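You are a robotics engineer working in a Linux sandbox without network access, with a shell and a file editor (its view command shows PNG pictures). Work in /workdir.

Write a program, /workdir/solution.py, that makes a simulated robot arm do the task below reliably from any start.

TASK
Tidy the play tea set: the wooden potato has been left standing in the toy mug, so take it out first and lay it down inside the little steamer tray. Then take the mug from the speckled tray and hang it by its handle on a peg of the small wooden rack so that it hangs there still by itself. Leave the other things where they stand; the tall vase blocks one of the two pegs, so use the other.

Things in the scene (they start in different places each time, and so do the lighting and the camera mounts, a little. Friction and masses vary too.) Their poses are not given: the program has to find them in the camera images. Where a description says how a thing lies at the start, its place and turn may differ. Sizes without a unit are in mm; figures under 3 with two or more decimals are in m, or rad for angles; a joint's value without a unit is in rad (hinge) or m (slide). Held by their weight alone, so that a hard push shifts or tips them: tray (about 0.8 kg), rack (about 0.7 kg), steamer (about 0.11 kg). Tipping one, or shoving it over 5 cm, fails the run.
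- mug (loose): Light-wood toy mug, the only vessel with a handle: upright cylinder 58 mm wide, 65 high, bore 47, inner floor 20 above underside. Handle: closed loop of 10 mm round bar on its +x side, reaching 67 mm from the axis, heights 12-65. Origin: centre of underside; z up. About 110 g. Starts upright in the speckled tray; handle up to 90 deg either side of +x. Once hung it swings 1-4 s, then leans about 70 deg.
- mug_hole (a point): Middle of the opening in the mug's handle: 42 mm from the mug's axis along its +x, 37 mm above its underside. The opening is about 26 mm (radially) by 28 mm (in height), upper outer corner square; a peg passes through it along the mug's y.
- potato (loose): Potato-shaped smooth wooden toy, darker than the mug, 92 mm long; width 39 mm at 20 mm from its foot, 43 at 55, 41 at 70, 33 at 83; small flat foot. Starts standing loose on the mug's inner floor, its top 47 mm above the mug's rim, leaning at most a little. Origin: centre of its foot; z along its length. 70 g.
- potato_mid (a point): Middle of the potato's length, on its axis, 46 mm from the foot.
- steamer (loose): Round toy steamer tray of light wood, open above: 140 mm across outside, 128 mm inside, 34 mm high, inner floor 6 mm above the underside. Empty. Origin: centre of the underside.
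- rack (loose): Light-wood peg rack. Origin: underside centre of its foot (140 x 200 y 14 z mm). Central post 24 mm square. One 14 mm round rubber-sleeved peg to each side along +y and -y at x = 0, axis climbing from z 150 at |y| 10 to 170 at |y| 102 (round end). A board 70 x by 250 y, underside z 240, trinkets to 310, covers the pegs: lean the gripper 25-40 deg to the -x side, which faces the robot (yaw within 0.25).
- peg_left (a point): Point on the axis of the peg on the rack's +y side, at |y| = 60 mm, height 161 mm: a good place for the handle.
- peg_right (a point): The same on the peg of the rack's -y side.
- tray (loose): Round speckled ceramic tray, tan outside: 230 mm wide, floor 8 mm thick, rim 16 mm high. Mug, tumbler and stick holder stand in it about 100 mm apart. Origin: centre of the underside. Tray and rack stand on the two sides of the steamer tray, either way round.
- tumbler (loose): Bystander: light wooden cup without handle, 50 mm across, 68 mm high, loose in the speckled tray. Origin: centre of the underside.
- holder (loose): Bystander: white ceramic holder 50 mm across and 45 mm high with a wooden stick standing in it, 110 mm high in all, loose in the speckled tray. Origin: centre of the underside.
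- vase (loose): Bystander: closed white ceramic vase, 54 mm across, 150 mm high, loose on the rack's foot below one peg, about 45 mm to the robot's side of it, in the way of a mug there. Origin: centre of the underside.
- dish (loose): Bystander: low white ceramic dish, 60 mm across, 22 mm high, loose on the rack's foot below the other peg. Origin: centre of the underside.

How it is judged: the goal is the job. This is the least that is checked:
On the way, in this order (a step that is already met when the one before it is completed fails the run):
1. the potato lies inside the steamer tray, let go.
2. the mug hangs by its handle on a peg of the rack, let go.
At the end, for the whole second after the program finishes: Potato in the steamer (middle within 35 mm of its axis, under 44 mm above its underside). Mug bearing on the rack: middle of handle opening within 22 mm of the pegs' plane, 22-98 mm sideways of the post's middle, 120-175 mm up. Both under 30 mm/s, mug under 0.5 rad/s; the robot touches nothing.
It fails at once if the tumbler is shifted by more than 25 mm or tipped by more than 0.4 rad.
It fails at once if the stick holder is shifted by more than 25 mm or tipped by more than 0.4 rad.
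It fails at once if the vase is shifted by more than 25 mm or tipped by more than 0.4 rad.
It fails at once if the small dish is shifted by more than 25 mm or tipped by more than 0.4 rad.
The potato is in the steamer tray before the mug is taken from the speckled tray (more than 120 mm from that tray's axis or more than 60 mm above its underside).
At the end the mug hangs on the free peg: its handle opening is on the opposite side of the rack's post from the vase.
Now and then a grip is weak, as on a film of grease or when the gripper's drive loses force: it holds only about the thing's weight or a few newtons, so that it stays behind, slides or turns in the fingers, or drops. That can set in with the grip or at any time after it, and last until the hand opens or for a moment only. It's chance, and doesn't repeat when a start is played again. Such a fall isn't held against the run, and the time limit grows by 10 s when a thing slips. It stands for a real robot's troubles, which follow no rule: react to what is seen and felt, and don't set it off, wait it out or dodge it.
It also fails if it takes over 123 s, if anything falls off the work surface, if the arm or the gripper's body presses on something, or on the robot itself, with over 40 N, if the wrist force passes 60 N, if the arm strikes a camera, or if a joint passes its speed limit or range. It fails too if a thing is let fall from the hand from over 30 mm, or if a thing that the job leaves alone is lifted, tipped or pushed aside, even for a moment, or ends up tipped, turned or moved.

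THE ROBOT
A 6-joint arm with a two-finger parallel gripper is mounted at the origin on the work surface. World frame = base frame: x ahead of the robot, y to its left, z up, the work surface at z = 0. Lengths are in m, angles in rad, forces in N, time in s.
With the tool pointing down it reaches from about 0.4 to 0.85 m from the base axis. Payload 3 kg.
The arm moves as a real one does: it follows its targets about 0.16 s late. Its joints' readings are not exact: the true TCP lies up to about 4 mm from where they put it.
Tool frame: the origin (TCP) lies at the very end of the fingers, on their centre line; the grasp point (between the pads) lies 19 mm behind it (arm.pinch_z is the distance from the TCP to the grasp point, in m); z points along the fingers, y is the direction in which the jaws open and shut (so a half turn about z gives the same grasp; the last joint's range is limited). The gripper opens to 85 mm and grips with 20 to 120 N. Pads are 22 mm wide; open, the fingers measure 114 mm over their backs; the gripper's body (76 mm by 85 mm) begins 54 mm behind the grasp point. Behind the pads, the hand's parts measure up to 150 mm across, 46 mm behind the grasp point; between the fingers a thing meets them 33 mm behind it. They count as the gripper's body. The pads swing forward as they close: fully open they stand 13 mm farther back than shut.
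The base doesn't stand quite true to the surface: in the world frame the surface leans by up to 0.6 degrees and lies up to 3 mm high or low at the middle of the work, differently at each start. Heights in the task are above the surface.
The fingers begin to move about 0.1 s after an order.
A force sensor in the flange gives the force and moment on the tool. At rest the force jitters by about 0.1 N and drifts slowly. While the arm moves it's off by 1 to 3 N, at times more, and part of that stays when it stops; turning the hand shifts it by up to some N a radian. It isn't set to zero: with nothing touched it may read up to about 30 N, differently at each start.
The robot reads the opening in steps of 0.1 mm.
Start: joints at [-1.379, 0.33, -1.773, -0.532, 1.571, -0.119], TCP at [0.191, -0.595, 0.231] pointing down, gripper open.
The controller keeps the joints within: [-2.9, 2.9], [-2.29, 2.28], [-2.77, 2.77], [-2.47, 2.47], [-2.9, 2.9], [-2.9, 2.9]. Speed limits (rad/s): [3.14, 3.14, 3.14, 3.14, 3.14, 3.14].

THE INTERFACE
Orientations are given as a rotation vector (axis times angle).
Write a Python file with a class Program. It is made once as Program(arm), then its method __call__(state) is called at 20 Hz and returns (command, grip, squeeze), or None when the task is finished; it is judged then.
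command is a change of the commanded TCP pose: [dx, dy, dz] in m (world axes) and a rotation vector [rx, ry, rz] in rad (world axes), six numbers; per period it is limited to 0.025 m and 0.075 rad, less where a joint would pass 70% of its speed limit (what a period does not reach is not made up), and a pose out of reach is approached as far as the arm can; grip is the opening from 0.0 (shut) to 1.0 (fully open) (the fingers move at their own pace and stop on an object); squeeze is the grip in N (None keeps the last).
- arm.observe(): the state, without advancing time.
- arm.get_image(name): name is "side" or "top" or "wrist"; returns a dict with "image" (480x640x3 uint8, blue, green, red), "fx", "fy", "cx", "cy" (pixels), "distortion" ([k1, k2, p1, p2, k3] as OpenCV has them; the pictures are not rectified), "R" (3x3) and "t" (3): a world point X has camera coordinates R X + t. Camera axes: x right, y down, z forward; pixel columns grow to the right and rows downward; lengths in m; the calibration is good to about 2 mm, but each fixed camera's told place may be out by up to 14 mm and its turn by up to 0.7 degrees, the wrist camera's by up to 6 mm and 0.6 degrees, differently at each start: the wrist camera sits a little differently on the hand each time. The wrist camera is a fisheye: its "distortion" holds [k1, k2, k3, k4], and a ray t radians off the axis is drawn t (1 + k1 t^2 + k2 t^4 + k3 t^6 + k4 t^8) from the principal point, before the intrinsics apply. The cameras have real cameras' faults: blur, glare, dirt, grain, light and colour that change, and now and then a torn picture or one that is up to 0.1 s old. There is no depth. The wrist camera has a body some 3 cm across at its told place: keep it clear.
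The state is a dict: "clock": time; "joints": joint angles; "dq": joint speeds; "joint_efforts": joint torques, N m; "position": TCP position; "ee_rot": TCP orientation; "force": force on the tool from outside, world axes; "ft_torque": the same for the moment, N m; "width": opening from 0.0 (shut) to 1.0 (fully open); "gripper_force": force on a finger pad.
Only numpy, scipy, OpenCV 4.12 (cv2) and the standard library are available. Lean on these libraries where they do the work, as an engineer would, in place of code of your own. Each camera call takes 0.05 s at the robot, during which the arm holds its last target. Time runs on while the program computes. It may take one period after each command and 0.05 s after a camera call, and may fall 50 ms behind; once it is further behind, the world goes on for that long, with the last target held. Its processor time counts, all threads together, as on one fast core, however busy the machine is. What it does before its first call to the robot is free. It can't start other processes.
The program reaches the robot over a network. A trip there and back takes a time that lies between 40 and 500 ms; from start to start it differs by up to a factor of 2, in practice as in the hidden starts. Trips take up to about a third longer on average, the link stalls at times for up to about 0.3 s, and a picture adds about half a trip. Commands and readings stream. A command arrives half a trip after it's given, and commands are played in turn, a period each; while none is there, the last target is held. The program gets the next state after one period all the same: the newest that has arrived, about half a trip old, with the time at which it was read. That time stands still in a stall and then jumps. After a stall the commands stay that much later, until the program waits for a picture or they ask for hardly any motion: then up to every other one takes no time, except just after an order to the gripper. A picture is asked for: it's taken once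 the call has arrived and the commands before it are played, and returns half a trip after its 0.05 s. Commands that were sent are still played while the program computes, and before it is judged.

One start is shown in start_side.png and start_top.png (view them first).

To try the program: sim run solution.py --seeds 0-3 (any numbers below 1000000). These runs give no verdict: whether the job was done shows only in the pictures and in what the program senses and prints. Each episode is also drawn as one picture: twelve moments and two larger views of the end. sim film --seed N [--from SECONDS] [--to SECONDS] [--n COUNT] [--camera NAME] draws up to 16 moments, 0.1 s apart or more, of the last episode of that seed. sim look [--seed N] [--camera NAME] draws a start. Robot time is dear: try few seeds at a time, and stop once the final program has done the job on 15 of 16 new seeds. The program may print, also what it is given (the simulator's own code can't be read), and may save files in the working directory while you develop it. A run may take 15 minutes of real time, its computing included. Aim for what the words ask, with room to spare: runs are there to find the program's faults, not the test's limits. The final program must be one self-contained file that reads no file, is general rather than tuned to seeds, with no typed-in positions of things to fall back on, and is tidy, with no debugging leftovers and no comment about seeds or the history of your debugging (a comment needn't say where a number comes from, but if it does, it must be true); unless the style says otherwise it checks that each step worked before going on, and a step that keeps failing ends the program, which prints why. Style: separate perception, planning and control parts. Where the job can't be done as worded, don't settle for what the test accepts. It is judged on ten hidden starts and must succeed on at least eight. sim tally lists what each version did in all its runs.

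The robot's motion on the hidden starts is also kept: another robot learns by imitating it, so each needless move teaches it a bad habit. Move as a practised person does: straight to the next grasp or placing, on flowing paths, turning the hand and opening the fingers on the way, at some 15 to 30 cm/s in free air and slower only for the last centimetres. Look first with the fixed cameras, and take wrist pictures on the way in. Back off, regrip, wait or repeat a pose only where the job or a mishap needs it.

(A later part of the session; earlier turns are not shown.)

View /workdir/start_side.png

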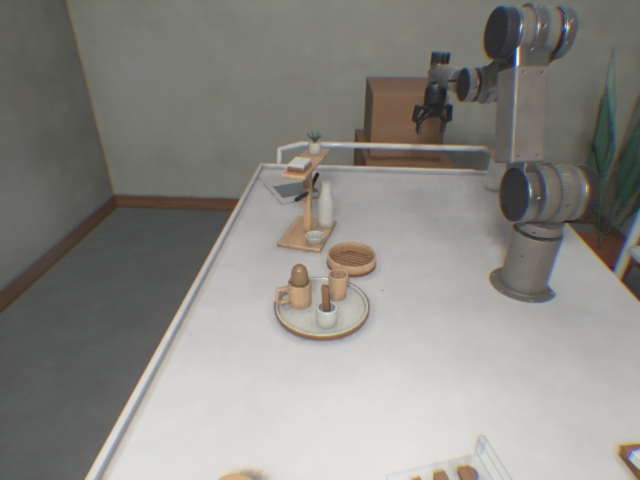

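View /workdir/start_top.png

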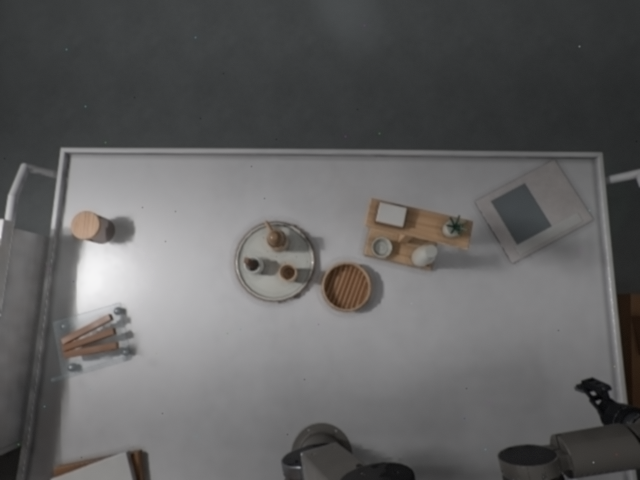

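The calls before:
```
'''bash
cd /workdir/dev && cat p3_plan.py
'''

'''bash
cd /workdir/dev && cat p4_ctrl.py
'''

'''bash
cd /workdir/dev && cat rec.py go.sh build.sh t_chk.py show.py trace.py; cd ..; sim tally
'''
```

```text
# ======================================================================================
# Planning
# ======================================================================================
# A stance of the hand is six numbers: the TCP's position, a level rotation vector (x, y) by which
# the hand is tilted from pointing down, and its yaw before that tilt. Stances can be blended.

SHOULDER_HEIGHT, UPPER_ARM, FOREARM, WRIST_LINK, WRIST_OFFSET, TOOL = 0.2756, 0.3619, 0.3148, 0.232, 0.074, 0.2269
JOINTS_LOW = np.array([-2.8, -2.2, -2.68, -2.45, 0.35, -2.8])
JOINTS_HIGH = np.array([2.8, 2.2, -0.3, 1.6, 2.8, 2.8])
POINTING_DOWN = Rotation.from_rotvec([np.pi, 0, 0])

FREE_SPEED, TURN_SPEED, JOINT_SPEED, SIDE_ACCELERATION, RAMP_TIME = 0.29, 1.25, 1.7, 1.2, 0.35
PERIOD = 0.05
ROOM = 0.025
STIFFNESS = 60.0


def wrap(angle):
    return (angle + np.pi) % (2 * np.pi) - np.pi


def stance_rotation(stance):
    stance = np.asarray(stance)
    tilt = Rotation.from_rotvec(np.concatenate([stance[..., 3:5], 0 * stance[..., :1]], -1))
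    return tilt * Rotation.from_rotvec(stance[..., 5:] * UP) * POINTING_DOWN


def stance_pose(stance):
    return make_pose(stance[:3], stance_rotation(stance).as_rotvec())


def stance_of(pose):
    """The stance of a pose, with the yaw that lies within the last joint's reach."""
    axis = np.cross(UP, -pose[:3, 2])
    tilt = unit(axis) * np.arctan2(np.linalg.norm(axis), -pose[2, 2])
    yaw = heading(make_pose(rotvec=-tilt) @ pose)
    bearing = np.arctan2(pose[1, 3], pose[0, 3])
    return np.r_[pose[:3, 3], tilt[:2], bearing + wrap(yaw - bearing)]


def leaning(towards, tilt, camera_above):
    """A hand at the origin with level jaws, its body leaning towards a bearing."""
    yaw = towards + np.pi * camera_above
    return stance_pose([0, 0, 0, -tilt * np.sin(towards), tilt * np.cos(towards), yaw])


def placed(orientation, local_point, world_point):
    """The pose with that orientation which brings one of its points to a place in the world."""
    pose = orientation.copy()
    pose[:3, 3] = world_point - orientation[:3, :3] @ local_point
    return pose


def shifted(stances, shift):
    return stances + np.concatenate([shift, np.zeros(np.shape(shift))], -1)


def backward(stances):
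    """The direction in which the fingers are drawn back."""
    return stance_rotation(stances).apply([0, 0, -1])


def solve_arm(stances):
    """Joint angles for the stances (beyond the limits if out of reach), and spheres (x, y, z, radius) on the arm's links."""
    rotation = stance_rotation(stances).as_matrix()
    wrist = stances[:, :3] - TOOL * rotation[:, :, 2]
    base = np.arctan2(wrist[:, 1], wrist[:, 0]) - np.arcsin(WRIST_OFFSET / np.maximum(np.hypot(wrist[:, 0], wrist[:, 1]), WRIST_OFFSET))
    ahead, left = np.c_[np.cos(base), np.sin(base), 0 * base], np.c_[-np.sin(base), np.cos(base), 0 * base]
    fingers = rotation[:, :, 2]
    pitch = np.arctan2(-fingers[:, 2], (fingers * ahead).sum(1))
    link = ahead * np.sin(pitch)[:, None] + UP * np.cos(pitch)[:, None]
    knee = wrist - WRIST_LINK * link - WRIST_OFFSET * left
    out, rise = (knee * ahead).sum(1), knee[:, 2] - SHOULDER_HEIGHT
    bend = np.arccos(np.clip((out ** 2 + rise ** 2 - UPPER_ARM ** 2 - FOREARM ** 2) / (2 * UPPER_ARM * FOREARM), -1, 1))
    shoulder = np.arctan2(out, rise) - np.arctan2(FOREARM * np.sin(bend), UPPER_ARM + FOREARM * np.cos(bend))
    swing = np.arccos(np.clip(-(fingers * left).sum(1), -1, 1))
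    spin = np.arctan2(-(rotation[:, :, 1] * link).sum(1), (rotation[:, :, 0] * link).sum(1))
    joints = np.c_[base, shoulder, -bend, pitch - shoulder - bend, swing, spin]

    elbow = UP * SHOULDER_HEIGHT + UPPER_ARM * (ahead * np.sin(shoulder)[:, None] + UP * np.cos(shoulder)[:, None])
    spheres = [(wrist - back * link, 0.046) for back in (0.05, 0.1, 0.15)]
    spheres += [(knee + side * left, 0.06) for side in (-0.025, 0.025, 0.07)]
    spheres += [(knee + share * (elbow - knee), 0.055) for share in (0.2, 0.4, 0.6)]
    return joints, np.stack([np.c_[centre, np.full(len(centre), radius)] for centre, radius in spheres], 1)


def hand_spheres(gap, camera):
    """Spheres that fill the hand and its camera, in the tool frame."""
    half, tip = gap / 2 / MM, -pad_setback(gap) / MM
    finger = [(x, half + 4, tip - z, 4.3) for x in (-7, 7) for z in (4, 13, 23, 33)]
    finger += [(0, half + 7, tip - z, 8) for z in (12, 28)]
    finger += [(x, y, z, 13) for x in (-6, 6) for y, z in ((half + 10, tip - 48), (half / 2 + 10, -72))]
    finger += [(0, half + 21, tip - 48, 13), (0, 61, -68, 15), (0, 50, -88, 17), (-22, 26, -89, 16), (22, 26, -89, 16)]
    body = [(0, 0, z, 43) for z in range(-115, -270, -25)]
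    spheres = np.vstack([finger, np.multiply(finger, [1, -1, 1, 1]), body]) * MM
    return np.vstack([spheres, [*camera, 0.017]])


POTATO_SPHERES = np.array([(0, 0, z, r) for z, r in ((16, 18), (30, 20.5), (44, 21.3), (58, 21.4), (74, 18.5))]) * MM
MUG_SPHERES = np.vstack([np.c_[ring(21, z, 10), np.full(10, 8.5)] for z in (8, 24, 41, 57)]
                        + [[(x, 0, z, 5.5) for x, z in ((40, 59), (51, 59), (61, 59), (61, 45), (61, 31), (48, 17))]]) * MM
SPHERES = {"potato": POTATO_SPHERES, "mug": MUG_SPHERES}


def moved_spheres(pose, spheres):
    return np.c_[transform(pose, spheres[:, :3]), spheres[:, 3]]


def obstacles(scene):
    """Name, pose, kind and sizes in mm. A 'box' has three ranges; a 'tube' a range of radii and one of heights."""
    rack, free = scene["rack"], scene.free_side
    (_, vase), (_, dish) = rack_things(rack, free)
    plant = rack @ make_pose([0, -0.085, 0])
    return [("table", scene["table"], "tube", (-2000, 2000), (-500, 0)),
            ("base", np.eye(4), "tube", (-75, 75), (0, 365)),
            ("tray", scene["tray"], "tube", (-115, 115), (0, 8)),
            ("tray", scene["tray"], "tube", (106, 120), (0, 16)),
            ("tumbler", scene["tumbler"], "tube", (-26, 26), (0, 68)),
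            ("holder", scene["holder"], "tube", (-27, 27), (0, 45)),
            ("holder", scene["holder"], "tube", (-18, 18), (0, 110)),
            ("steamer", scene["steamer"], "tube", (64, 70), (0, 34)),
            ("steamer floor", scene["steamer"], "tube", (-70, 70), (0, 6)),
            ("mug", scene["mug"], "tube", (-29, 29), (0, 65)),
            ("mug", scene["mug"], "box", (29, 67), (-5, 5), (12, 65)),
            ("potato", scene["potato"], "tube", (-21, 21), (0, 90)),
            ("rack", rack, "box", (-70, 70), (-100, 100), (0, 14)),
            ("rack", rack, "box", (-12, 12), (-12, 12), (0, 240)),
            ("rack", rack, "box", (-35, 35), (-125, 125), (240, 254)),
            ("rack", rack, "box", (-26, 26), (40, 115), (254, 277)),
            ("rack", plant, "tube", (-21, 21), (254, 290)),
            ("rack", plant, "tube", (-28, 28), (292, 310)),
            ("vase", vase, "tube", (-30, 30), (0, 110)),
            ("vase", vase, "tube", (-20, 20), (0, 150)),
            ("dish", dish, "tube", (-33, 33), (0, 22))] + [
        ("peg", peg_frame(rack, side, PEG_ROOT[1] * MM) @ make_pose(rotvec=[-side * np.pi / 2, 0, 0]),
         "tube", (-7, 7), (0, 98)) for side in (1, -1)]


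def distance_to(obstacle, points):
    _, pose, kind, *ranges = obstacle
    x, y, z = np.moveaxis((points - np.float32(pose[:3, 3])) @ np.float32(pose[:3, :3]), -1, 0)
    coordinates = (x, y, z) if kind == "box" else (np.sqrt(x * x + y * y), z)
    beyond = [np.maximum(low * MM - value, value - high * MM) for value, (low, high) in zip(coordinates, ranges)]
    return np.sqrt(sum(np.maximum(b, 0) ** 2 for b in beyond)) + np.minimum(np.max(beyond, 0), 0)


class Planner:
    """Chooses grasps, placings and paths that keep the arm, the hand and its load clear of the scene."""

    def __init__(self, scene, camera):
        self.scene, self.camera = scene, camera

    def margins(self, stances, gap, load=None, ignore=()):
        """For each stance: the least distance to any obstacle, and the least angle to a joint's limit.

        load is the name of the thing held and its pose in the tool frame.
        """
        stances = np.atleast_2d(stances)
        joints, arm = solve_arm(stances)
        local = hand_spheres(gap, self.camera)
        if load is not None:
            local = np.vstack([local, moved_spheres(load[1], SPHERES[load[0]])])
            ignore = (*ignore, load[0])
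        hand = local[:, :3] @ stance_rotation(stances).as_matrix().transpose(0, 2, 1) + stances[:, None, :3]
        points = np.float32(np.concatenate([hand, arm[..., :3]], 1))
        radii = np.float32(np.r_[local[:, 3], arm[0, :, 3]])
        nearest = np.min([distance_to(obstacle, points) for obstacle in obstacles(self.scene)
                          if obstacle[0] not in (*ignore, self.scene.lost)], 0)
        return (nearest - radii).min(1).astype(float), np.minimum(joints - JOINTS_LOW, JOINTS_HIGH - joints).min(1)

    def clearance(self, stances, gap, load=None, ignore=()):
        """The least distance to any obstacle for each stance; negative also beyond a joint's range."""
        distance, spare = self.margins(stances, gap, load, ignore)
        return np.where(spare < 0, spare - 0.01, distance)

    def route(self, start, goal, leave, arrive, gap, load=None, ignore=(), room=ROOM):
        """A short, smooth path that keeps `room` from everything, or less close to its ends.

        leave and arrive are straight pieces: from the start, and from the goal back to where that piece
        begins. Between them runs a Bezier curve whose inner control points are found by least squares.
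        """
        first, last = shifted(start, leave), shifted(goal, arrive)
        reach = min(0.2 * np.linalg.norm((last - first)[:3]), 0.045)
        controls = np.linspace(shifted(first, reach * unit(leave)), shifted(last, reach * unit(arrive)), 8)
        controls[[0, -1]] = first, last
        free = np.arange(1, 7)
        for index, end, piece in ((1, first, leave), (6, last, arrive)):
            if np.any(piece):
                controls[index], free = shifted(end, reach * unit(piece)), free[free != index]

        basis = BPoly(np.eye(8)[:, None], [0, 1])
        blend = basis(np.linspace(0, 1, 38)[1:-1])
        at_ends = np.array(self.margins([first, last], gap, load, ignore))
        bends = np.vstack([np.diff(np.eye(8), axis=0), 0.7 * np.diff(np.eye(8), 2, axis=0)])
        seconds = 1 / np.repeat([FREE_SPEED, TURN_SPEED], 3)

        def shortfalls(stances):
            """Missing distance and missing joint range, the latter scaled to count like a distance."""
            distance, spare = self.margins(stances, gap, load, ignore)
            from_ends = np.linalg.norm(stances[:, None, :3] - np.array([first[:3], last[:3]]), axis=-1)
            wanted = np.minimum(room, (at_ends[0] - 0.002 + 0.2 * from_ends).min(1))
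            wanted_spare = np.minimum(0.06, (at_ends[1] - 0.005 + from_ends).min(1))
            return np.maximum([wanted - distance, 0.1 * (wanted_spare - spare)], 0)

        def filled(values):
            points = controls.copy()
            points[free] = values.reshape(-1, 6)
            return points

        def residuals(values):
            points = filled(values)
            return np.r_[(bends @ points * seconds).ravel(), STIFFNESS * shortfalls(blend @ points).ravel()]

        def jacobian(values):
            stances = blend @ filled(values)
            here = shortfalls(stances)
            slope, tight = np.zeros((*here.shape, 6)), here.any(0)
            if tight.any():
                nudged = shortfalls((stances[tight, None] + 2e-4 * np.eye(6)).reshape(-1, 6)).reshape(2, -1, 6)
                slope[:, tight] = (nudged - here[:, tight, None]) / 2e-4
            pushes = STIFFNESS * slope[:, :, None, :] * blend[:, free, None]
            return np.vstack([np.kron(bends[:, free], np.diag(seconds)), pushes.reshape(here.size, -1)])

        starts = [controls[free].ravel()]
        if shortfalls(blend @ controls).any():
            inward = -self.scene["rack"][:3, 0]
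            starts = sorted(((shifted(controls[free], rise * UP + pull * inward) * [1, 1, 1, lean, lean, 1]).ravel()
                             for rise, pull, lean in product((0.02, 0.12), (0, 0.1, 0.2), (1, 0.3))),
                            key=lambda values: np.linalg.norm(residuals(values)))
        best = None
        for values in starts[:4]:
            result = least_squares(residuals, values, jacobian, x_scale=0.03 * np.tile([1, 1, 1, 4, 4, 4], len(free)),
                                   ftol=0.005, max_nfev=25)
            if best is None or result.cost < best.cost:
                best = result
            if shortfalls(blend @ filled(best.x)).max() < 0.2 * room:
                break
        curve = basis(np.linspace(0, 1, 150)) @ filled(best.x)
        distance, spare = self.margins(curve[::3], gap, load, ignore)
        if distance.min() < min(0.002, at_ends[0].min() - 0.003) or spare.min() < min(0, at_ends[1].min()) - 0.012:
            raise Failure("no clear path is found")
        return np.vstack([line(start, first)[:-1], curve, line(last, goal)[1:]])

    def potato_grasps(self):
        """Groups of stances that grip the potato; within a group it ends up in the hand the same way.

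        A standing potato is gripped with the hand leaning, so that a swing to the other side lays it flat.
        """
        potato = self.scene["potato"]
        if abs(potato[2, 2]) > 0.85:
            point = transform(potato, [0, 0, 0.061 if potato[2, 2] > 0 else 0.031])
            groups = [(tilt, above, BEARINGS) for tilt in np.radians([35, 45, 55]) for above in (1, 0)]
        else:
            point, along = transform(potato, [0, 0, 0.052]), np.arctan2(potato[1, 2], potato[0, 2])
            groups = [(tilt, above, [along + end]) for tilt in (0.01, 0.35, 0.7) for above in (1, 0) for end in (0, np.pi)]
        return [np.array([stance_of(placed(leaning(towards, tilt, above), [0.006 * np.sin(tilt) * (-1) ** above, 0, -0.011], point))
                          for towards in bearings]) for tilt, above, bearings in groups]

    def potato_placings(self, held, bearings):
        """Stances that hold the potato just above the steamer's floor, each with a cost in seconds.

        Lying flat costs least, and so does a camera above the hand, which sees the potato lengthwise.
        """
        steamer = self.scene["steamer"]
        parts = np.vstack([moved_spheres(held, POTATO_SPHERES), hand_spheres(POTATO_RELEASE, self.camera)])
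        flat = wrap(2 * np.arctan2(held[2, 2], held[0, 2])) / 2
        tilts = np.unique(np.clip(flat * np.array([1, 0.85]), -MOST_TILT, MOST_TILT))
        stances, costs = [], []
        for tilt, towards in product(tilts, bearings):
            hand = leaning(towards, abs(tilt), tilt > 0)
            axis = (hand @ held)[:3, 2]
            off_centre = 0.006 * abs(np.sin(tilt)) / 0.7 * np.array([np.cos(towards), np.sin(towards), 0])
            hand = placed(hand, transform(held, POTATO_MIDDLE), steamer[:3, 3] - off_centre)
            low = moved_spheres(hand, parts)
            hand[2, 3] += steamer[2, 3] + STEAMER_FLOOR + SET_DOWN_GAP - (low[:, 2] - low[:, 3]).min()
            stances.append(stance_of(hand))
            costs.append(2.5 * abs(axis[2]) + 0.4 * (tilt < 0))
        stances = np.array(stances)
        ignore = ("steamer floor", "potato", "table")
        costs += crowding(self.clearance(stances, POTATO_RELEASE, None, ignore), 0.005)
        costs += crowding(self.clearance(stances, POTATO_RELEASE, None, (*ignore[:2], "steamer")), 0.012)
        costs += crowding(self.clearance(shifted(stances, PLACE_HOVER * UP), POTATO_RELEASE, ("potato", held)), 0.022)
        for lift in (0, PLACE_HOVER):
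            room = self.clearance(shifted(stances, lift * UP), POTATO_RELEASE, None, (*ignore, "steamer", "tray"))
            costs += crowding(room, 0.028) / 2
        return stances, costs

    def choose_potato_moves(self, now):
        """The grasp and the placing of the potato that together take the least time and leave room."""
        onward = self.mug_grasp(0.0)
        options = []
        for grasps in self.potato_grasps():
            costs = travel_time(now, grasps)
            costs += crowding(self.clearance(grasps, POTATO_OPENING, None, ("potato",)), 0.003)
            costs += crowding(self.clearance(grasps, POTATO_OPENING, None, ("potato", "mug", *FLOORS)), 0.022)
            costs += crowding(self.clearance(shifted(grasps, POTATO_HOVER * backward(grasps)), POTATO_OPENING), 0.035)
            costs += crowding(self.clearance(shifted(grasps, 0.08 * UP), POTATO_OPENING, None, ("potato",)), 0.022)
            held = np.linalg.inv(stance_pose(grasps[0])) @ self.scene["potato"]
            placings, placing_costs = self.potato_placings(held, BEARINGS)
            total = costs[:, None] + travel_time(grasps[:, None], placings) + placing_costs + travel_time(placings, onward)
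            i, j = np.unravel_index(np.argmin(total), total.shape)
            options.append((-total[i, j], grasps[i], placings[j]))
        score, grasp, placing = best_of(options)
        if -score > IMPOSSIBLE:
            raise Failure("no way is found to move the potato without touching something")
        return grasp, placing

    def choose_placing(self, held, now):
        """The best placing for the potato as it is really held."""
        bearing = np.arctan2(-now[3], now[4])
        placings, costs = self.potato_placings(held, bearing + BEARINGS)
        costs += 2 * travel_time(now, placings)
        if costs.min() > IMPOSSIBLE:
            raise Failure("no way is found to lay the potato in the steamer")
        return placings[np.argmin(costs)]

    def mug_grasp(self, twist):
        """The stance that grips a standing mug's body from above, turned by twist from the handle's direction."""
        mug = self.scene["mug"]
        middle = make_pose(transform(mug, [0, 0, 0.0325]), (heading(mug) + twist) * UP)
        return stance_of(middle @ make_pose([-0.003, 0, 0.0015], POINTING_DOWN.as_rotvec()))

    def on_peg(self, held, lean, distance):
        """The stance that centres the handle's opening on the free peg's axis, the hand leaning by lean."""
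        rack = self.scene["rack"]
        twist = np.arctan(-held[0, 1] / held[1, 1])
        hand = rack @ make_pose(rotvec=[0, -lean, 0]) @ stance_pose([0, 0, 0, 0, 0, twist])
        peg = peg_frame(rack, self.scene.free_side, distance)
        return stance_of(placed(hand, transform(held, MUG_HOLE), peg[:3, 3]))

    def choose_lean(self, held):
        """The lean of the hand at the peg that leaves most room within the joints' reach, and its merit."""
        leans = np.radians(np.arange(22, 41, 1.5))
        threading = np.array([[self.on_peg(held, lean, distance) for distance in (STAND_OFF, HANG_AT)] for lean in leans])
        passing = np.linspace(threading[:, 0], threading[:, 1], 4, axis=1)
        withdrawn = shifted(threading[:, 1], WITHDRAWAL * backward(threading[:, 1]))
        stances = np.concatenate([passing, withdrawn[:, None]], 1).reshape(-1, 6)
        room, spare = np.reshape(self.margins(stances, MUG_RELEASE, None, ("mug",)), (2, len(leans), -1)).min(2)
        merit = np.minimum(room, 0.02) + 0.005 * leans - 0.2 * np.maximum(0.04 - spare, 0) - (spare < 0)
        return merit.max(), leans[np.argmax(merit)]

    def choose_peg_look(self, held, lean, start):
        """A stance on the way in from which the wrist camera sees the peg past the board."""
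        rack, side = self.scene["rack"], self.scene.free_side
        entry = self.on_peg(held, lean, STAND_OFF)
        peg = np.array([peg_frame(rack, side, distance)[:3, 3] for distance in np.linspace(0.05, 0.105, 8)])
        stances, costs = [], []
        for distance, back, less in product((0.13, 0.15, 0.17), (0, 0.025, 0.05, 0.075), (0, 0.12, 0.24)):
            stances.append(shifted(self.on_peg(held, lean - less, distance), -back * rack[:3, 0]))
            eye = transform(stance_pose(stances[-1]), self.camera)
            costs.append(hidden_by([(BOARD, rack)], eye + 0.012 * rack[:3, 0], peg).mean())
        stances = np.array(stances)
        costs += travel_time(start, stances) + travel_time(stances, entry)
        costs += crowding(self.clearance(stances, MUG_WIDTH, ("mug", held)), 0.028)
        return stances[np.argmin(costs)]

    def choose_twist(self):
        """Square to the handle, unless a twist gives the camera or the fingers more room."""
        options = []
        for twist in (0.0, 0.3, -0.3, 0.55, -0.55):
            grasp = self.mug_grasp(twist)
            merit, _ = self.choose_lean(np.linalg.inv(stance_pose(grasp)) @ self.scene["mug"])
            room = self.clearance(line(shifted(grasp, MUG_HOVER * UP), grasp)[::8], MUG_OPENING, None, ("mug", "potato")).min()
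            options.append((merit + 2 * min(room, 0.012) - 0.012 * abs(twist), twist, room))
            if merit > 0.02 and room > 0.012:
                break
        _, twist, room = best_of(options)
        if room < -0.002:
            raise Failure("the mug cannot be gripped without touching something")
        return twist

    def choose_fallen_mug_grasp(self, now):
        """A grip across a lying mug with a corner of the pads, leaning to one end so that it can be stood up."""
        mug = self.scene["mug"]
        mouth = np.arctan2(mug[1, 2], mug[0, 2])
        grasps = []
        for (end, height), tilt, above in product(((0, 0.041), (np.pi, 0.03)), np.radians([35, 45]), (1, 0)):
            corner = [-0.011 if above else 0.011, 0, -pad_setback(MUG_WIDTH)]
            grasps.append(stance_of(placed(leaning(mouth + end, tilt, above), corner, transform(mug, [0, 0, height]) - 0.011 * UP)))
        grasps = np.array(grasps)
        costs = travel_time(now, grasps) + np.repeat([0, 1.5], 4)
        costs += crowding(self.clearance(grasps, JAW_SPAN, None, ("mug",)), 0.012)
        costs += crowding(self.clearance(shifted(grasps, MUG_HOVER * UP), JAW_SPAN), 0.02)
        if costs.min() > IMPOSSIBLE:
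            raise Failure("the fallen mug cannot be gripped without touching something")
        return grasps[np.argmin(costs)]

    def choose_set_down(self, held, now):
        """A stance that stands the held mug on a free piece of the table, on whichever end is lower in the hand."""
        end = make_pose() if held[2, 2] < 0 else make_pose([0, 0, 0.065], [np.pi, 0, 0])
        spots = now[:2] + np.array(list(product(np.linspace(-0.2, 0.2, 9), repeat=2)))
        spots = spots[abs(np.linalg.norm(spots, axis=1) - 0.57) < 0.15]
        height = self.scene["table"][2, 3] + SET_DOWN_GAP
        stands = [make_pose([*spot, height], (np.arctan2(spot[1], spot[0]) + yaw) * UP)
                  for spot in spots for yaw in np.linspace(-2, 2, 9)]
        stances = np.array([stance_of(stand @ end @ np.linalg.inv(held)) for stand in stands])
        regrasps = np.array([stance_of(stand @ make_pose(0.031 * UP, POINTING_DOWN.as_rotvec())) for stand in stands])
        costs = travel_time(now, stances) + travel_time(stances, regrasps)
        costs += crowding(self.clearance(stances, JAW_SPAN, ("mug", held), ("table",)), 0.03)
        costs += crowding(self.clearance(stances, JAW_SPAN, None, ("mug",)), 0.01)
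        costs += crowding(self.clearance(shifted(stances, PLACE_HOVER * UP), JAW_SPAN, ("mug", held)), 0.025)
        costs += crowding(self.clearance(regrasps, MUG_OPENING, None, ("mug",)), 0.025)
        if costs.min() > IMPOSSIBLE:
            raise Failure("no free place is found to stand the mug on")
        return stances[np.argmin(costs)]

    def choose_view(self, place, now):
        """A stance from which the wrist camera looks down on a place."""
        bearing = np.arctan2(place[1], place[0])
        stances = np.array([stance_of(placed(stance_pose([0, 0, 0, 0, -lean, bearing + yaw]), [0.02, 0, away], place))
                            for away in (0.14, 0.19) for lean in (0, 0.35) for yaw in np.linspace(-2.4, 2.4, 7)])
        costs = travel_time(now, stances) + 5 * stances[:, 2] + crowding(self.clearance(stances, JAW_SPAN), 0.035)
        for k, stance in enumerate(stances):
            costs[k] += 5 * hidden_by([(RACK, self.scene["rack"])], transform(stance_pose(stance), self.camera), place[None] + 0.03 * UP)[0]
        return stances[np.argmin(costs)] if costs.min() < IMPOSSIBLE else None


FLOORS = ("table", "tray", "steamer", "steamer floor")
BEARINGS = np.radians(np.arange(0, 360, 15))
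MOST_TILT = np.radians(60)
POTATO_OPENING, POTATO_RELEASE, MUG_OPENING, MUG_RELEASE = 0.068, 0.057, 0.076, 0.074
POTATO_HOVER, PLACE_HOVER, MUG_HOVER, SET_DOWN_GAP = 0.09, 0.065, 0.08, 0.003
STAND_OFF, WITHDRAWAL = 0.12, 0.055
POTATO_SQUEEZE, MUG_SQUEEZE = 40.0, 45.0
IMPOSSIBLE = 50.0


def crowding(clearance, wanted):
    """A cost, in seconds of travel, for having less room than wanted."""
    return 4 * np.maximum(1 - clearance / wanted, 0) + IMPOSSIBLE * (clearance < 0)


def travel_time(start, goal):
    step = goal - start
    return np.hypot(np.linalg.norm(step[..., :3], axis=-1) / FREE_SPEED, np.linalg.norm(step[..., 3:], axis=-1) / TURN_SPEED)


def line(start, goal):
    return np.linspace(start, goal, 1 + int(np.ceil(np.linalg.norm((goal - start)[:3]) / 0.002 - 1e-6)))


def timed(path, leaving=(0.0, FREE_SPEED), arriving=(0.0, FREE_SPEED)):
    """The path as one stance per period. leaving and arriving are (length, speed) of slow pieces at its ends."""
    step = np.diff(path, axis=0)
    length = np.linalg.norm(step[:, :3], axis=1)
    covered = np.cumsum(length)
    speed = np.full(len(step), FREE_SPEED)
    for distance, (slow_length, slow_speed) in ((covered, leaving), (covered[-1] - covered, arriving)):
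        speed = np.minimum(speed, np.sqrt(slow_speed ** 2 + 1.6 * np.maximum(distance - slow_length, 0)))
    curvature = np.linalg.norm(np.gradient(unit(step[:, :3]), axis=0), axis=1) / (length + 1e-9)
    speed = np.minimum(speed, minimum_filter1d(np.sqrt(SIDE_ACCELERATION / np.clip(curvature, 1, 300)), 5))
    joint_step = np.abs(np.diff(solve_arm(path)[0], axis=0)).max(1)
    duration = np.max([length / speed, np.linalg.norm(step[:, 3:], axis=1) / TURN_SPEED, joint_step / JOINT_SPEED], 0)
    times = np.r_[0, np.cumsum(duration + 1e-9)]
    ticks = int(np.ceil(times[-1] / PERIOD))
    progress = np.interp(np.linspace(0, times[-1], ticks + 1), times, np.arange(len(path)))
    for window in (int(RAMP_TIME / PERIOD) - 1, 3):
        progress = np.convolve(np.pad(progress, window - 1, "edge"), np.ones(window) / window, "valid")
    return np.stack([np.interp(progress[1:], np.arange(len(path)), column) for column in path.T], 1)
```

```text
# ======================================================================================
# Control
# ======================================================================================

class Mishap(Exception):
    """Something went wrong that another try may mend."""


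class Robot:
    """Streams stances and gripper orders. Methods that take time are generators of commands."""

    SETTLE_TICKS = 6
    BUMP_FORCE = 14.0

    def __init__(self, arm, state):
        self.arm, self.state = arm, state
        self.target = stance_of(self.hand)
        self.opening, self.squeeze = JAW_SPAN, 40.0
        self.grip_gap = None
        self.camera = None

    @property
    def hand(self):
        return make_pose(self.state["position"], self.state["ee_rot"])

    @property
    def gap(self):
        return self.state["width"] * JAW_SPAN

    @property
    def emptied(self):
        """Whether the fingers have closed further on what they held."""
        return self.grip_gap is not None and self.gap < self.grip_gap - 0.009

    def command(self, stance):
        turn = stance_rotation(stance) * stance_rotation(self.target).inv()
        change = np.r_[stance[:3] - self.target[:3], turn.as_rotvec()]
        self.target = stance
        return change, self.opening / JAW_SPAN, self.squeeze

    def hold(self, ticks):
        for _ in range(ticks):
            yield self.command(self.target)

    def follow(self, path, opening=None, guarded=False, **pace):
        """Move along a path, setting the fingers once under way; brake if the load is lost or on a bump."""
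        stances, forces = timed(path, **pace), []
        for tick, stance in enumerate(stances):
            if opening is not None and np.linalg.norm(stance[:3] - path[0, :3]) > 0.04:
                self.opening = opening
            yield self.command(stance)
            forces.append(self.state["force"])
            if self.emptied:
                yield from self._brake(stances[tick:])
                raise Mishap("it slipped out of the fingers")
            if guarded and min(np.linalg.norm(force - forces[-10:][0]) for force in forces[-2:]) > self.BUMP_FORCE:
                for earlier in stances[tick::-1]:
                    yield self.command(earlier)
                raise Mishap("the hand bumped into something")

    def _brake(self, stances):
        for progress in np.cumsum([0.8, 0.6, 0.4, 0.2]):
            yield self.command(np.array([np.interp(progress, np.arange(len(stances)), column) for column in stances.T]))

    def look(self, settle=SETTLE_TICKS):
        """A wrist view, taken once the arm has caught up with its target."""
        yield from self.hold(settle)
        view = View(self.arm.get_image("wrist"))
        self.state = self.arm.observe()
        if self.emptied:
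            raise Mishap("it slipped out of the fingers")
        return self.camera.correct(view, self.gap)

    def close(self, squeeze):
        yield from self.hold(2)
        self.opening, self.squeeze = 0.0, squeeze
        yield from self.hold(1)

    def confirm_grip(self, width):
        """Wait until the fingers are felt to press on something of about that width."""
        for _ in range(40):
            yield from self.hold(1)
            if self.gap < width - 0.009:
                raise Mishap("the fingers closed on nothing")
            if self.gap < width + 0.004 and self.state["gripper_force"] > 0.5 * self.squeeze:
                self.grip_gap = self.gap
                return
        raise Mishap("the grip did not take")

    def release(self, opening):
        yield from self.hold(2)
        self.opening, self.grip_gap = opening, None
        yield from self.hold(4)


# ======================================================================================
# The task
# ======================================================================================

NO_STEP = np.zeros(3)
TRIES = 4


class Task:
    def __init__(self, arm, state):
        self.robot = robot = Robot(arm, state)
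        self.scene = self.insist(lambda: Scene(View(arm.get_image("top")), View(arm.get_image("side"))))
        robot.camera = self.insist(lambda: WristCamera(View(arm.get_image("wrist")), robot.hand))
        self.planner = Planner(self.scene, robot.camera.told[:3, 3])
        self.mug_moved = False

    @staticmethod
    def insist(measure):
        """Repeat a measurement that a poor picture has spoilt."""
        for _ in range(TRIES - 1):
            with suppress(Failure):
                return measure()
        return measure()

    def run(self):
        for name, step, recover in (("potato", self.lay_potato, self.recover_potato), ("mug", self.hang_mug, self.recover_mug)):
            for attempt in range(TRIES + 1):
                try:
                    if attempt == 0 or not (yield from recover()):
                        yield from step()
                    break
                except Mishap as mishap:
                    print(f"Trouble with the {name}: {mishap}.")
            else:
                raise Failure(f"moving the {name} keeps failing")
        print("Done: the potato lies in the steamer and the mug hangs on the free peg.")

    def move(self, goal, leave=NO_STEP, arrive=NO_STEP, load=None, ignore=(), room=ROOM, **how):
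        gap = self.robot.grip_gap or max(self.robot.opening, how.get("opening", 0))
        yield from self.robot.follow(self.planner.route(self.robot.target, goal, leave, arrive, gap, load, ignore, room), **how)

    def measure(self, find, complaint):
        """Look with the wrist camera until find(view) gives something."""
        for settle in (Robot.SETTLE_TICKS, 0, 0):
            found = find((yield from self.robot.look(settle)))
            if found:
                return found
        raise Mishap(complaint)

    # ---- the potato ----

    def see_potato(self, view):
        scene = self.scene
        if "potato" in scene.known:
            return scene.refine(view, "potato", POTATO, flat_spread(0.003, 0.03, 0.002, 0.03), [(MUG, scene["mug"])])
        if not scene.refine(view, "mug", FULL_MUG, flat_spread(0.012, 0.1, 0.003, 0.005)):
            return False
        scene.align()
        scene["potato"] = scene["mug"] @ POTATO_IN_MUG
        scene.refine(view, "potato", POTATO, flat_spread(0.001, 0, 0.0005, 0.02), [(MUG, scene["mug"])])
        return True

    def see_potato_over_steamer(self, view, held):
        fit = find_in_hand(view, POTATO, held)
        self.scene.refine(view, "steamer", STEAMER, flat_spread(0.005, 0, 0.002, 0.005), [(POTATO, fit.pose)])
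        return fit if fit.good else None

    def see_potato_lying(self, view):
        scene = self.scene
        fit = Fit(view, POTATO, scene["potato"], [0.005, 0.005, 0.004, 0.1, 0.1, 0.1], scene["potato"] @ make_pose(POTATO_MIDDLE))
        if fit.quality < 0.3:
            return False
        scene["potato"] = fit.pose
        return scene.in_steamer(fit.pose)

    def lay_potato(self):
        robot, planner, scene = self.robot, self.planner, self.scene
        grasp, placing = planner.choose_potato_moves(robot.target)
        aim = transform(scene["potato"], POTATO_MIDDLE)
        hover = shifted(grasp, POTATO_HOVER * backward(grasp))
        yield from self.move(hover, opening=POTATO_OPENING, room=ROOM if scene.known else 0.045)
        robot.opening = POTATO_OPENING
        yield from self.measure(self.see_potato, "it is not seen where it was expected")

        grasp = shifted(grasp, transform(scene["potato"], POTATO_MIDDLE) - aim)
        held = np.linalg.inv(stance_pose(grasp)) @ scene["potato"]
        yield from self.move(grasp, arrive=0.03 * backward(grasp), ignore=("potato",), room=0.012, guarded=True, arriving=(0.015, 0.08))
        yield from robot.close(POTATO_SQUEEZE)
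        placing = planner.choose_placing(held, placing)
        carry = planner.route(grasp, shifted(placing, PLACE_HOVER * UP), 0.055 * UP, NO_STEP, POTATO_WIDTH, ("potato", held))
        yield from robot.confirm_grip(POTATO_WIDTH)
        yield from robot.follow(carry, leaving=(0.03, 0.12))

        fit = yield from self.measure(lambda view: self.see_potato_over_steamer(view, held), "it is not seen in the hand")
        held = np.linalg.inv(fit.view.hand) @ fit.pose
        placing = planner.choose_placing(held, placing)
        yield from self.move(placing, arrive=0.03 * UP, load=("potato", held), room=0.008, guarded=True, arriving=(0.015, 0.06))
        scene["potato"] = make_pose(-SET_DOWN_GAP * UP) @ stance_pose(placing) @ held
        yield from robot.release(POTATO_RELEASE)
        yield from self.measure(self.see_potato_lying, "it is not seen lying in the steamer")

    def recover_potato(self):
        """Find the potato again; True if it has come to lie in the steamer."""
        yield from self.search("potato", POTATO, lying_potatoes)
        return self.scene.in_steamer(self.scene["potato"])

    # ---- the mug ----

    def see_mug(self, view):
        scene = self.scene
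        if not scene.refine(view, "mug", MUG, flat_spread(0.004, 0.1, 0.002, 0.005)):
            return False
        if not self.mug_moved and np.linalg.norm(scene["mug"][:3, 3] - scene.first_poses["mug"][:3, 3] - scene.top_error) < 0.01:
            scene.align()
        scene.refine(view, "holder", HOLDER, flat_spread(0.003, 0, 0.001))
        scene.refine(view, "tumbler", TUMBLER, flat_spread(0.002, 0, 0.001))
        return True

    def see_mug_at_rack(self, view, held):
        scene = self.scene
        fit = find_in_hand(view, MUG, held, [(RACK, scene["rack"])])
        spread = flat_spread(0.003, 0.008, 0.002, 0.006) if "rack" in scene.known else flat_spread(0.006, 0.015, 0.003, 0.008)
        others = [(MUG, fit.pose), *rack_things(scene["rack"], scene.free_side)]
        return fit if fit.good and scene.refine(view, "rack", RACK, spread, others) else None

    def hang_mug(self):
        robot, planner, scene = self.robot, self.planner, self.scene
        if abs(scene["mug"][2, 2]) < 0.9:
            yield from self.stand_mug_up()
        twist = planner.choose_twist()
        low = robot.target[2] < scene["table"][2, 3] + 0.06
        yield from self.move(shifted(planner.mug_grasp(twist), MUG_HOVER * UP), leave=0.035 * low * UP, ignore=("potato",),
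                             opening=MUG_OPENING, leaving=(0.015, 0.12))
        robot.opening = MUG_OPENING
        yield from self.measure(self.see_mug, "it is not seen where it was expected")

        grasp = planner.mug_grasp(planner.choose_twist())
        held = np.linalg.inv(stance_pose(grasp)) @ scene["mug"]
        yield from self.move(grasp, arrive=0.04 * UP, ignore=("mug",), room=0.01, guarded=True, arriving=(0.015, 0.08))
        self.mug_moved = True
        yield from robot.close(MUG_SQUEEZE)
        look = planner.choose_peg_look(held, planner.choose_lean(held)[1], grasp)
        carry = planner.route(grasp, look, 0.02 * UP, NO_STEP, MUG_WIDTH, ("mug", held))
        yield from robot.confirm_grip(MUG_WIDTH)
        yield from robot.follow(carry, leaving=(0.01, 0.12))
        yield from self.thread_handle(held)

        yield from robot.release(MUG_RELEASE)
        yield from self.withdraw()
        yield from self.watch_mug_settle()

    def thread_handle(self, held):
        """Slide the handle onto the peg, and see that it is on."""
        robot, planner, scene = self.robot, self.planner, self.scene
        for _ in range(TRIES):
            fit = yield from self.measure(lambda view: self.see_mug_at_rack(view, held), "the mug and the rack are not seen")
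            was, held = held, np.linalg.inv(fit.view.hand) @ fit.pose
            slid = np.linalg.norm(transform(held, MUG_HOLE) - transform(was, MUG_HOLE)) > 0.006
            merit, lean = planner.choose_lean(held)
            if slid and merit < 0.004:
                yield from self.set_mug_down(held)
                raise Mishap("it turned too far in the fingers")
            entry, end = (planner.on_peg(held, lean, distance) for distance in (STAND_OFF, HANG_AT))
            if slid:
                print("The mug has slid in the fingers.")
                yield from self.move(planner.choose_peg_look(held, lean, robot.target), load=("mug", held), room=0.012)
                continue
            way_in = planner.route(robot.target, end, NO_STEP, (entry - end)[:3], MUG_WIDTH, ("mug", held), room=0.012)
            way_in[:, 2] -= 0.002 * np.clip(1 - np.linalg.norm((way_in - end)[:, :3], axis=1) / 0.02, 0, 1)
            yield from robot.follow(way_in, guarded=True, arriving=(0.055, 0.07))

            fit = yield from self.measure(lambda view: self.see_mug_at_rack(view, held), "the mug and the rack are not seen")
            across, out = scene.off_peg(fit.pose)
            print("on peg", np.round(transform(np.linalg.inv(peg_frame(scene["rack"], scene.free_side, HANG_AT)) @ fit.pose, MUG_HOLE) * 1e3, 1))
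            if across < 0.013 and 0.04 < out < 0.09:
                return
            print("The handle is not on the peg.")
            yield from robot.follow(way_in[::-1], leaving=(0.055, 0.07))
        raise Failure("the handle keeps missing the peg")

    def withdraw(self):
        target = self.robot.target
        yield from self.robot.follow(line(target, shifted(target, WITHDRAWAL * backward(target))), leaving=(0.02, 0.12))

    def watch_mug_settle(self):
        """See that the mug hangs, and wait until its outline stays put in three pictures running."""
        fit = yield from self.measure(lambda view: find_hanging(view, self.scene), "it is not seen hanging")
        calm = 0
        for _ in range(20):
            view = yield from self.robot.look(1)
            print("shift", round(outline_shift(fit, view), 2))
            calm = calm + 1 if outline_shift(fit, view) < 1.0 else 0
            if calm == 2:
                return
            fit = Fit(view, MUG, fit.pose, 0.5 * fit.spread, fit.about, fit.others)
        raise Failure("the mug does not come to rest")

    def stand_mug_up(self):
        robot, planner = self.robot, self.planner
        grasp = planner.choose_fallen_mug_grasp(robot.target)
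        held = np.linalg.inv(stance_pose(grasp)) @ self.scene["mug"]
        robot.opening = JAW_SPAN
        yield from self.move(grasp, arrive=0.05 * UP, room=0.015, guarded=True, arriving=(0.02, 0.07))
        yield from robot.close(MUG_SQUEEZE)
        yield from robot.confirm_grip(MUG_WIDTH)
        yield from self.set_mug_down(held, 0.04 * UP)

    def set_mug_down(self, held, leave=NO_STEP):
        robot, planner = self.robot, self.planner
        stance = planner.choose_set_down(held, robot.target)
        yield from self.move(shifted(stance, PLACE_HOVER * UP), leave, load=("mug", held))
        fit = find_in_hand((yield from robot.look()), MUG, held)
        if fit.good:
            held = np.linalg.inv(fit.view.hand) @ fit.pose
            stance = planner.choose_set_down(held, stance)
        yield from self.move(stance, arrive=0.03 * UP, load=("mug", held), room=0.01, guarded=True, arriving=(0.015, 0.05))
        self.scene["mug"] = make_pose(-SET_DOWN_GAP * UP) @ stance_pose(stance) @ held
        yield from robot.release(JAW_SPAN)
        yield from self.withdraw()

    def recover_mug(self):
        """Find the mug again; True if it has come to hang on the peg."""
        robot, scene = self.robot, self.scene
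        if np.linalg.norm(robot.target[:3] - peg_frame(scene["rack"], scene.free_side, HANG_AT)[:3, 3]) < 0.11:
            if robot.emptied:
                yield from robot.release(MUG_RELEASE)
                yield from self.withdraw()
            if robot.grip_gap is None and find_hanging((yield from robot.look()), scene):
                yield from self.watch_mug_settle()
                return True
        yield from self.search("mug", MUG, resting_mugs)
        return False

    # ---- finding a thing again ----

    def search(self, name, shape, guesses):
        """Look for a thing where it was last put or gripped, then wherever the top camera shows new wood."""
        robot, planner, scene = self.robot, self.planner, self.scene
        if robot.grip_gap is not None and not robot.emptied:
            raise Failure(f"the {name} is in the hand but cannot be placed")
        lost_at, last = robot.hand, scene[name]
        middle = transform(last, POTATO_MIDDLE if name == "potato" else [0, 0, 0.0325])
        scene.lost = name
        yield from robot.release(POTATO_OPENING if name == "potato" else MUG_OPENING)
        others = [(MUG, scene["mug"])] if name == "potato" else []
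        clear = 0.05 * UP * (np.linalg.norm(robot.target[:3] - middle) < 0.07)

        if np.linalg.norm(lost_at[:2, 3] - middle[:2]) < 0.07:
            stance = planner.choose_view(middle, robot.target)
            yield from self.move(stance, clear)
            clear = NO_STEP
            if scene.refine((yield from robot.look()), name, shape, flat_spread(0.005, 0.15, 0.002, 0.04), others):
                return
        but = [transform(scene["potato"], POTATO_MIDDLE)] if name == "mug" else []
        for aside in (0.0, 0.6, -0.6):
            if aside:
                bearing = np.arctan2(lost_at[1, 3], lost_at[0, 3]) + aside
                yield from self.move(np.array([0.4 * np.cos(bearing), 0.4 * np.sin(bearing), 0.3, 0, 0, bearing]), clear)
                clear = NO_STEP
            yield from robot.hold(10)
            for place in scene.new_wood(View(robot.arm.get_image("top")), lost_at, but):
                place[2] = scene.floor_under(place)
                stance = planner.choose_view(place, robot.target)
                if stance is None:
                    continue
                yield from self.move(stance, clear)
                clear = NO_STEP
                fit = best_fit((yield from robot.look()), shape, guesses(place), [0.012] * 3 + [0.15] * 3, others=others)
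                if fit.good:
                    scene[name] = fit.pose
                    return
        raise Failure(f"the {name} is not found again")


class Program:
    def __init__(self, arm):
        self.arm = arm
        self.task = self.steps = None

    def __call__(self, state):
        try:
            if self.task is None:
                self.task = Task(self.arm, state)
                self.steps = self.task.run()
            self.task.robot.state = state
            return next(self.steps, None)
        except Failure as reason:
            print(f"Stopped: {reason}.")
            return None
```

```text


import pickle as _pickle, zlib as _zlib, traceback as _tb, builtins as _bi
_Program = Program
class _Arm:
    def __init__(s, arm, rec): s.arm, s.rec, s.pinch_z = arm, rec, arm.pinch_z
    def observe(s): return s.arm.observe()
    def get_image(s, n):
        x = s.arm.get_image(n); s.rec['shots'].append((n, x, s.arm.observe(), len(s.rec['log']))); return x
class _List(list):
    file = None
    def __init__(s, name): s.name = name
    def append(s, x):
        list.append(s, x)
        if _List.file is None:
            k = _zlib.crc32(np.round(x[1]['t'], 5).tobytes()); _bi.print('key', k); _List.file = open('/workdir/dev/data/k_%d.pkl' % k, 'wb')
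        _pickle.dump((s.name, x), _List.file); _List.file.flush()
_REC = {n: _List(n) for n in ('shots', 'log', 'fits')}
_VERBOSE = False
_fit_init = Fit.__init__
def _rec_fit(self, view, shape, guess, spread, *a, **k):
    _fit_init(self, view, shape, guess, spread, *a, **k)
    names = {id(v): n for n, v in globals().items() if isinstance(v, Shape)}
    idx = [i for i, s in enumerate(_REC['shots']) if s[1]['image'] is view.image]
    if self.quality and self.view.hand is not None and _VERBOSE: print('  fit', names.get(id(shape)), np.round(self.change * self.spread * 1e3, 1).tolist(), 'q %.2f share %.2f' % (self.quality, self.share))
    if self.quality: _REC['fits'].append(dict(shot=idx[0], shape=names.get(id(shape)), guess=guess, spread=spread, about=self.about, pose=self.pose, quality=self.quality, share=self.share, camera=view.camera, hand=view.hand,
        others=[(names.get(id(s)), p) for s, p in self.others]))
Fit.__init__ = _rec_fit
def print(*a):
    _bi.print('[%.1f]' % (_REC['log'][-1][0]['clock'] if _REC['log'] else 0), *a)
class Program:
    def __init__(s, arm):
        s.p = _Program(_Arm(arm, _REC))
    def __call__(s, st):
        try: r = s.p(st)
        except Exception: _bi.print(_tb.format_exc()); r = None
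        if r is not None: _REC['log'].append((st, s.p.task.robot.target.copy(), r[1], r[2]))
        return r
#!/bin/bash
cd /workdir; dev/build.sh; sim run ${PROG:-dev/run.py} --seeds "$@" | tee dev/last.log | grep -v '^    key'; cat dev/last.log >> dev/all.log
python3 - <<'P'
import re,os
for blk in re.split(r'(?m)^(?=seed \d+: )',open('/workdir/dev/last.log').read()):
    m=re.match(r'seed (\d+):.*?key (\d+)',blk,re.S)
    if m: os.rename(f'/workdir/dev/data/k_{m[2]}.pkl',f'/workdir/dev/data/run_{m[1]}.pkl')
P
#!/bin/bash
cd /workdir/dev; cat p0_head.py p1_percept.py p2_survey.py p3_plan.py $( [ -f p4_ctrl.py ] && echo p4_ctrl.py ) > ../solution.py
[ -f rec.py ] && cat ../solution.py rec.py > run.py
true
from show import *
def lying(view,potato,steamer):
    eye=view.camera[:3,3]-steamer[:3,3]
    wall=(WALL,make_pose(steamer[:3,3],np.arctan2(eye[1],eye[0])*UP))
    about=make_pose(transform(potato,POTATO_MIDDLE))
    guesses=[make_pose([x,y,0])@potato for x,y in product((-.003,0,.003),repeat=2)]
    return best_fit(view,POTATO,guesses,[.002,.002,.002,.04,.04,.04],about,[wall])
WALL=Shape([block((62,70),(-35,35),(0,35))])
def hanging(view,rack,side):
    peg = make_pose(peg_frame(rack, side, HANG_AT)[:3, 3], heading(rack) * UP)
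    guesses=[peg@make_pose(rotvec=[0,0,yaw])@make_pose(rotvec=[0,-lean,0])@make_pose([-0.048,0,-0.045]) for lean in (.85,1.05,1.25,1.45) for yaw in (-.15,0,.15)]
    return best_fit(view,MUG,guesses,[0.0015,0.005,0.0015,0.05,0.1,0.08],peg,[(RACK,rack)])
import time
for s in (2,3,4,5,6,8,9,10,11,12):
    rec=load(f'run_{s}'); F=rec['fits']; f=[f for f in F if f['shot']==5][0]; st=[f for f in F if f['shape']=='STEAMER'][-1]['pose']; v=view_of(rec,5)
    m=make_pose(transform(f['guess'],POTATO_MIDDLE)); t=time.time(); g=lying(v,f['guess'],st); t=time.time()-t
    neg=[lying(v,m@x@np.linalg.inv(m)@f['guess'],st).quality for x in (make_pose(rotvec=1.2*UP),make_pose([.02,.02,0]),make_pose([-.02,.02,0]))]
    rk=[f for f in F if f['shape']=='RACK'][-1]; side=1 if transform(np.linalg.inv(rk['pose']),rk['hand'][:3,3])[1]>0 else -1
    t2=time.time(); H=[hanging(view_of(rec,i),rk['pose'],side) for i in range(rk['shot']+1,rk['shot']+5)]; t2=(time.time()-t2)/4
    v=view_of(rec,rk['shot']+1); ng=[hanging(v,rk['pose'],-side),hanging(view_of(rec,rk['shot']-1),rk['pose'],side)]
    print(s,'lying %.2f'%g.quality,(g.pose-f['guess'])[:3,3]*1e3,'neg',np.array(neg),'| hang',np.array([h.quality for h in H]),np.array([np.degrees(np.arccos(h.pose[2,2])) for h in H]).round(),'neg',np.array([n.quality for n in ng]),round(t,2),round(t2,2))
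import sys; sys.path.insert(0,'/workdir')
from util import *
import solution as S
from solution import *
np.set_printoptions(precision=2,suppress=True,linewidth=200)
def view_of(rec,i):
    n,x,st,_=rec['shots'][i]; v=View(x)
    if n=='wrist':
        f=[f for f in rec['fits'] if f['hand'] is not None]
        w0=[s for s in rec['shots'] if s[0]=='wrist'][0]; s0=rec['log'][0][0]
        if 'cam' not in rec: rec['cam']=WristCamera(View(w0[1]),make_pose(s0['position'],s0['ee_rot']))
        rec['cam'].correct(v,st['width']*JAW_SPAN)
    return v
def others(f): return [(getattr(S,n),p) for n,p in f['others'] if n]
def draw(v,items,z=1):
    im=np.uint8(255*(v.image/255.)**0.7); im=cv2.resize(im,None,fx=z,fy=z,interpolation=cv2.INTER_CUBIC)
    for k,(sh,p,ot) in enumerate(items):
        for q in Outline(v,sh,p,ot,400).pixels: cv2.circle(im,np.int32(np.round((q+.5)*z-.5)),1 if z>1.2 else 0,[(0,0,255),(0,255,0),(255,0,0)][k%3],-1)
    return im
def sheet(seed,idx=None,z=1,n=3,out='a.png'):
    rec=load(f'run_{seed}'); T=[]
    for i in (idx or range(3,len(rec['shots']))):
        v=view_of(rec,i); im=draw(v,[(getattr(S,f['shape']),f['pose'],others(f)) for f in rec['fits'] if f['shot']==i and f['shape']][-4:],z)
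        cv2.putText(im,f"{seed}#{i} t={rec['shots'][i][2]['clock']:.1f}",(5,20),0,.6,(0,255,255),2); T.append(im)
    if out: grid(T,n,out)
    return T
if __name__=='__main__':
    idx=[int(a) for a in sys.argv[2:]]
    sheet(sys.argv[1],idx,1.5 if 0<len(idx)<=6 else 1,2 if 0<len(idx)<=6 else 3)
from show import *
def trace(seed,ax=None):
    rec=load(f'run_{seed}'); L=rec['log']; t=np.array([l[0]['clock'] for l in L]); F=np.array([l[0]['force'] for l in L]); F-=F[0]
    im=np.full((420,1900,3),255,np.uint8); T=max(t[-1],30); X=lambda t:np.int32(t/T*1880+10)
    def pl(y,c): cv2.polylines(im,[np.c_[X(t),np.int32(y)]],False,c)
    for k in range(int(T)+1): cv2.line(im,(X(k),0),(X(k),420),(230,230,230)); cv2.putText(im,str(k),(X(k),412),0,.4,(0,0,0))
    for y in (50,100,150): cv2.line(im,(0,y),(1900,y),(220,220,220))
    for i,c in enumerate([(0,0,255),(0,160,0),(255,0,0)]): pl(100-F[:,i]*10,c)
    pl(400-np.array([l[0]['width'] for l in L])*170,(0,0,0)); pl(400-np.array([l[0]['gripper_force'] for l in L])*2,(0,140,255))
    P=np.array([l[0]['position'] for l in L]); v=np.r_[0,np.linalg.norm(np.diff(P,axis=0),axis=1)/np.maximum(np.diff(t),1e-3)]; pl(400-v*400,(200,0,200))
    for n,x,st,i in rec['shots']: cv2.circle(im,(X(st['clock']),200),4,(0,0,0),-1)
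    cv2.putText(im,str(seed),(5,20),0,.7,(0,0,0),2)
    return im
if __name__=='__main__': grid([trace(s) for s in sys.argv[1:]],1,'b.png')
version 1, dev/cap0.py: 2 runs, on seeds 0-1; peak wrist force 0 N, highest fall 0 mm, largest shift of a thing to be left alone 0 mm
version 2, dev/cap0.py: 16 runs, on seeds 0-15; peak wrist force 0 N, highest fall 0 mm, largest shift of a thing to be left alone 0 mm
version 3, dev/mot1.py: 1 runs, on seeds 1; peak wrist force 1 N, highest fall 0 mm, largest shift of a thing to be left alone 0 mm
version 4, dev/run.py: 1 runs, on seeds 1; peak wrist force 10 N, highest fall 1 mm, largest shift of a thing to be left alone 0 mm
version 5, dev/run.py: 3 runs, on seeds 0,4,7; peak wrist force 41 N, highest fall 5 mm, largest shift of a thing to be left alone 0 mm
version 6, dev/run.py: 4 runs, on seeds 2-5; peak wrist force 14 N, highest fall 4 mm, largest shift of a thing to be left alone 0 mm
version 7, dev/run.py: 6 runs, on seeds 6,8-12; peak wrist force 10 N, highest fall 4 mm, largest shift of a thing to be left alone 0 mm
The program as it stands hasn't run.
```

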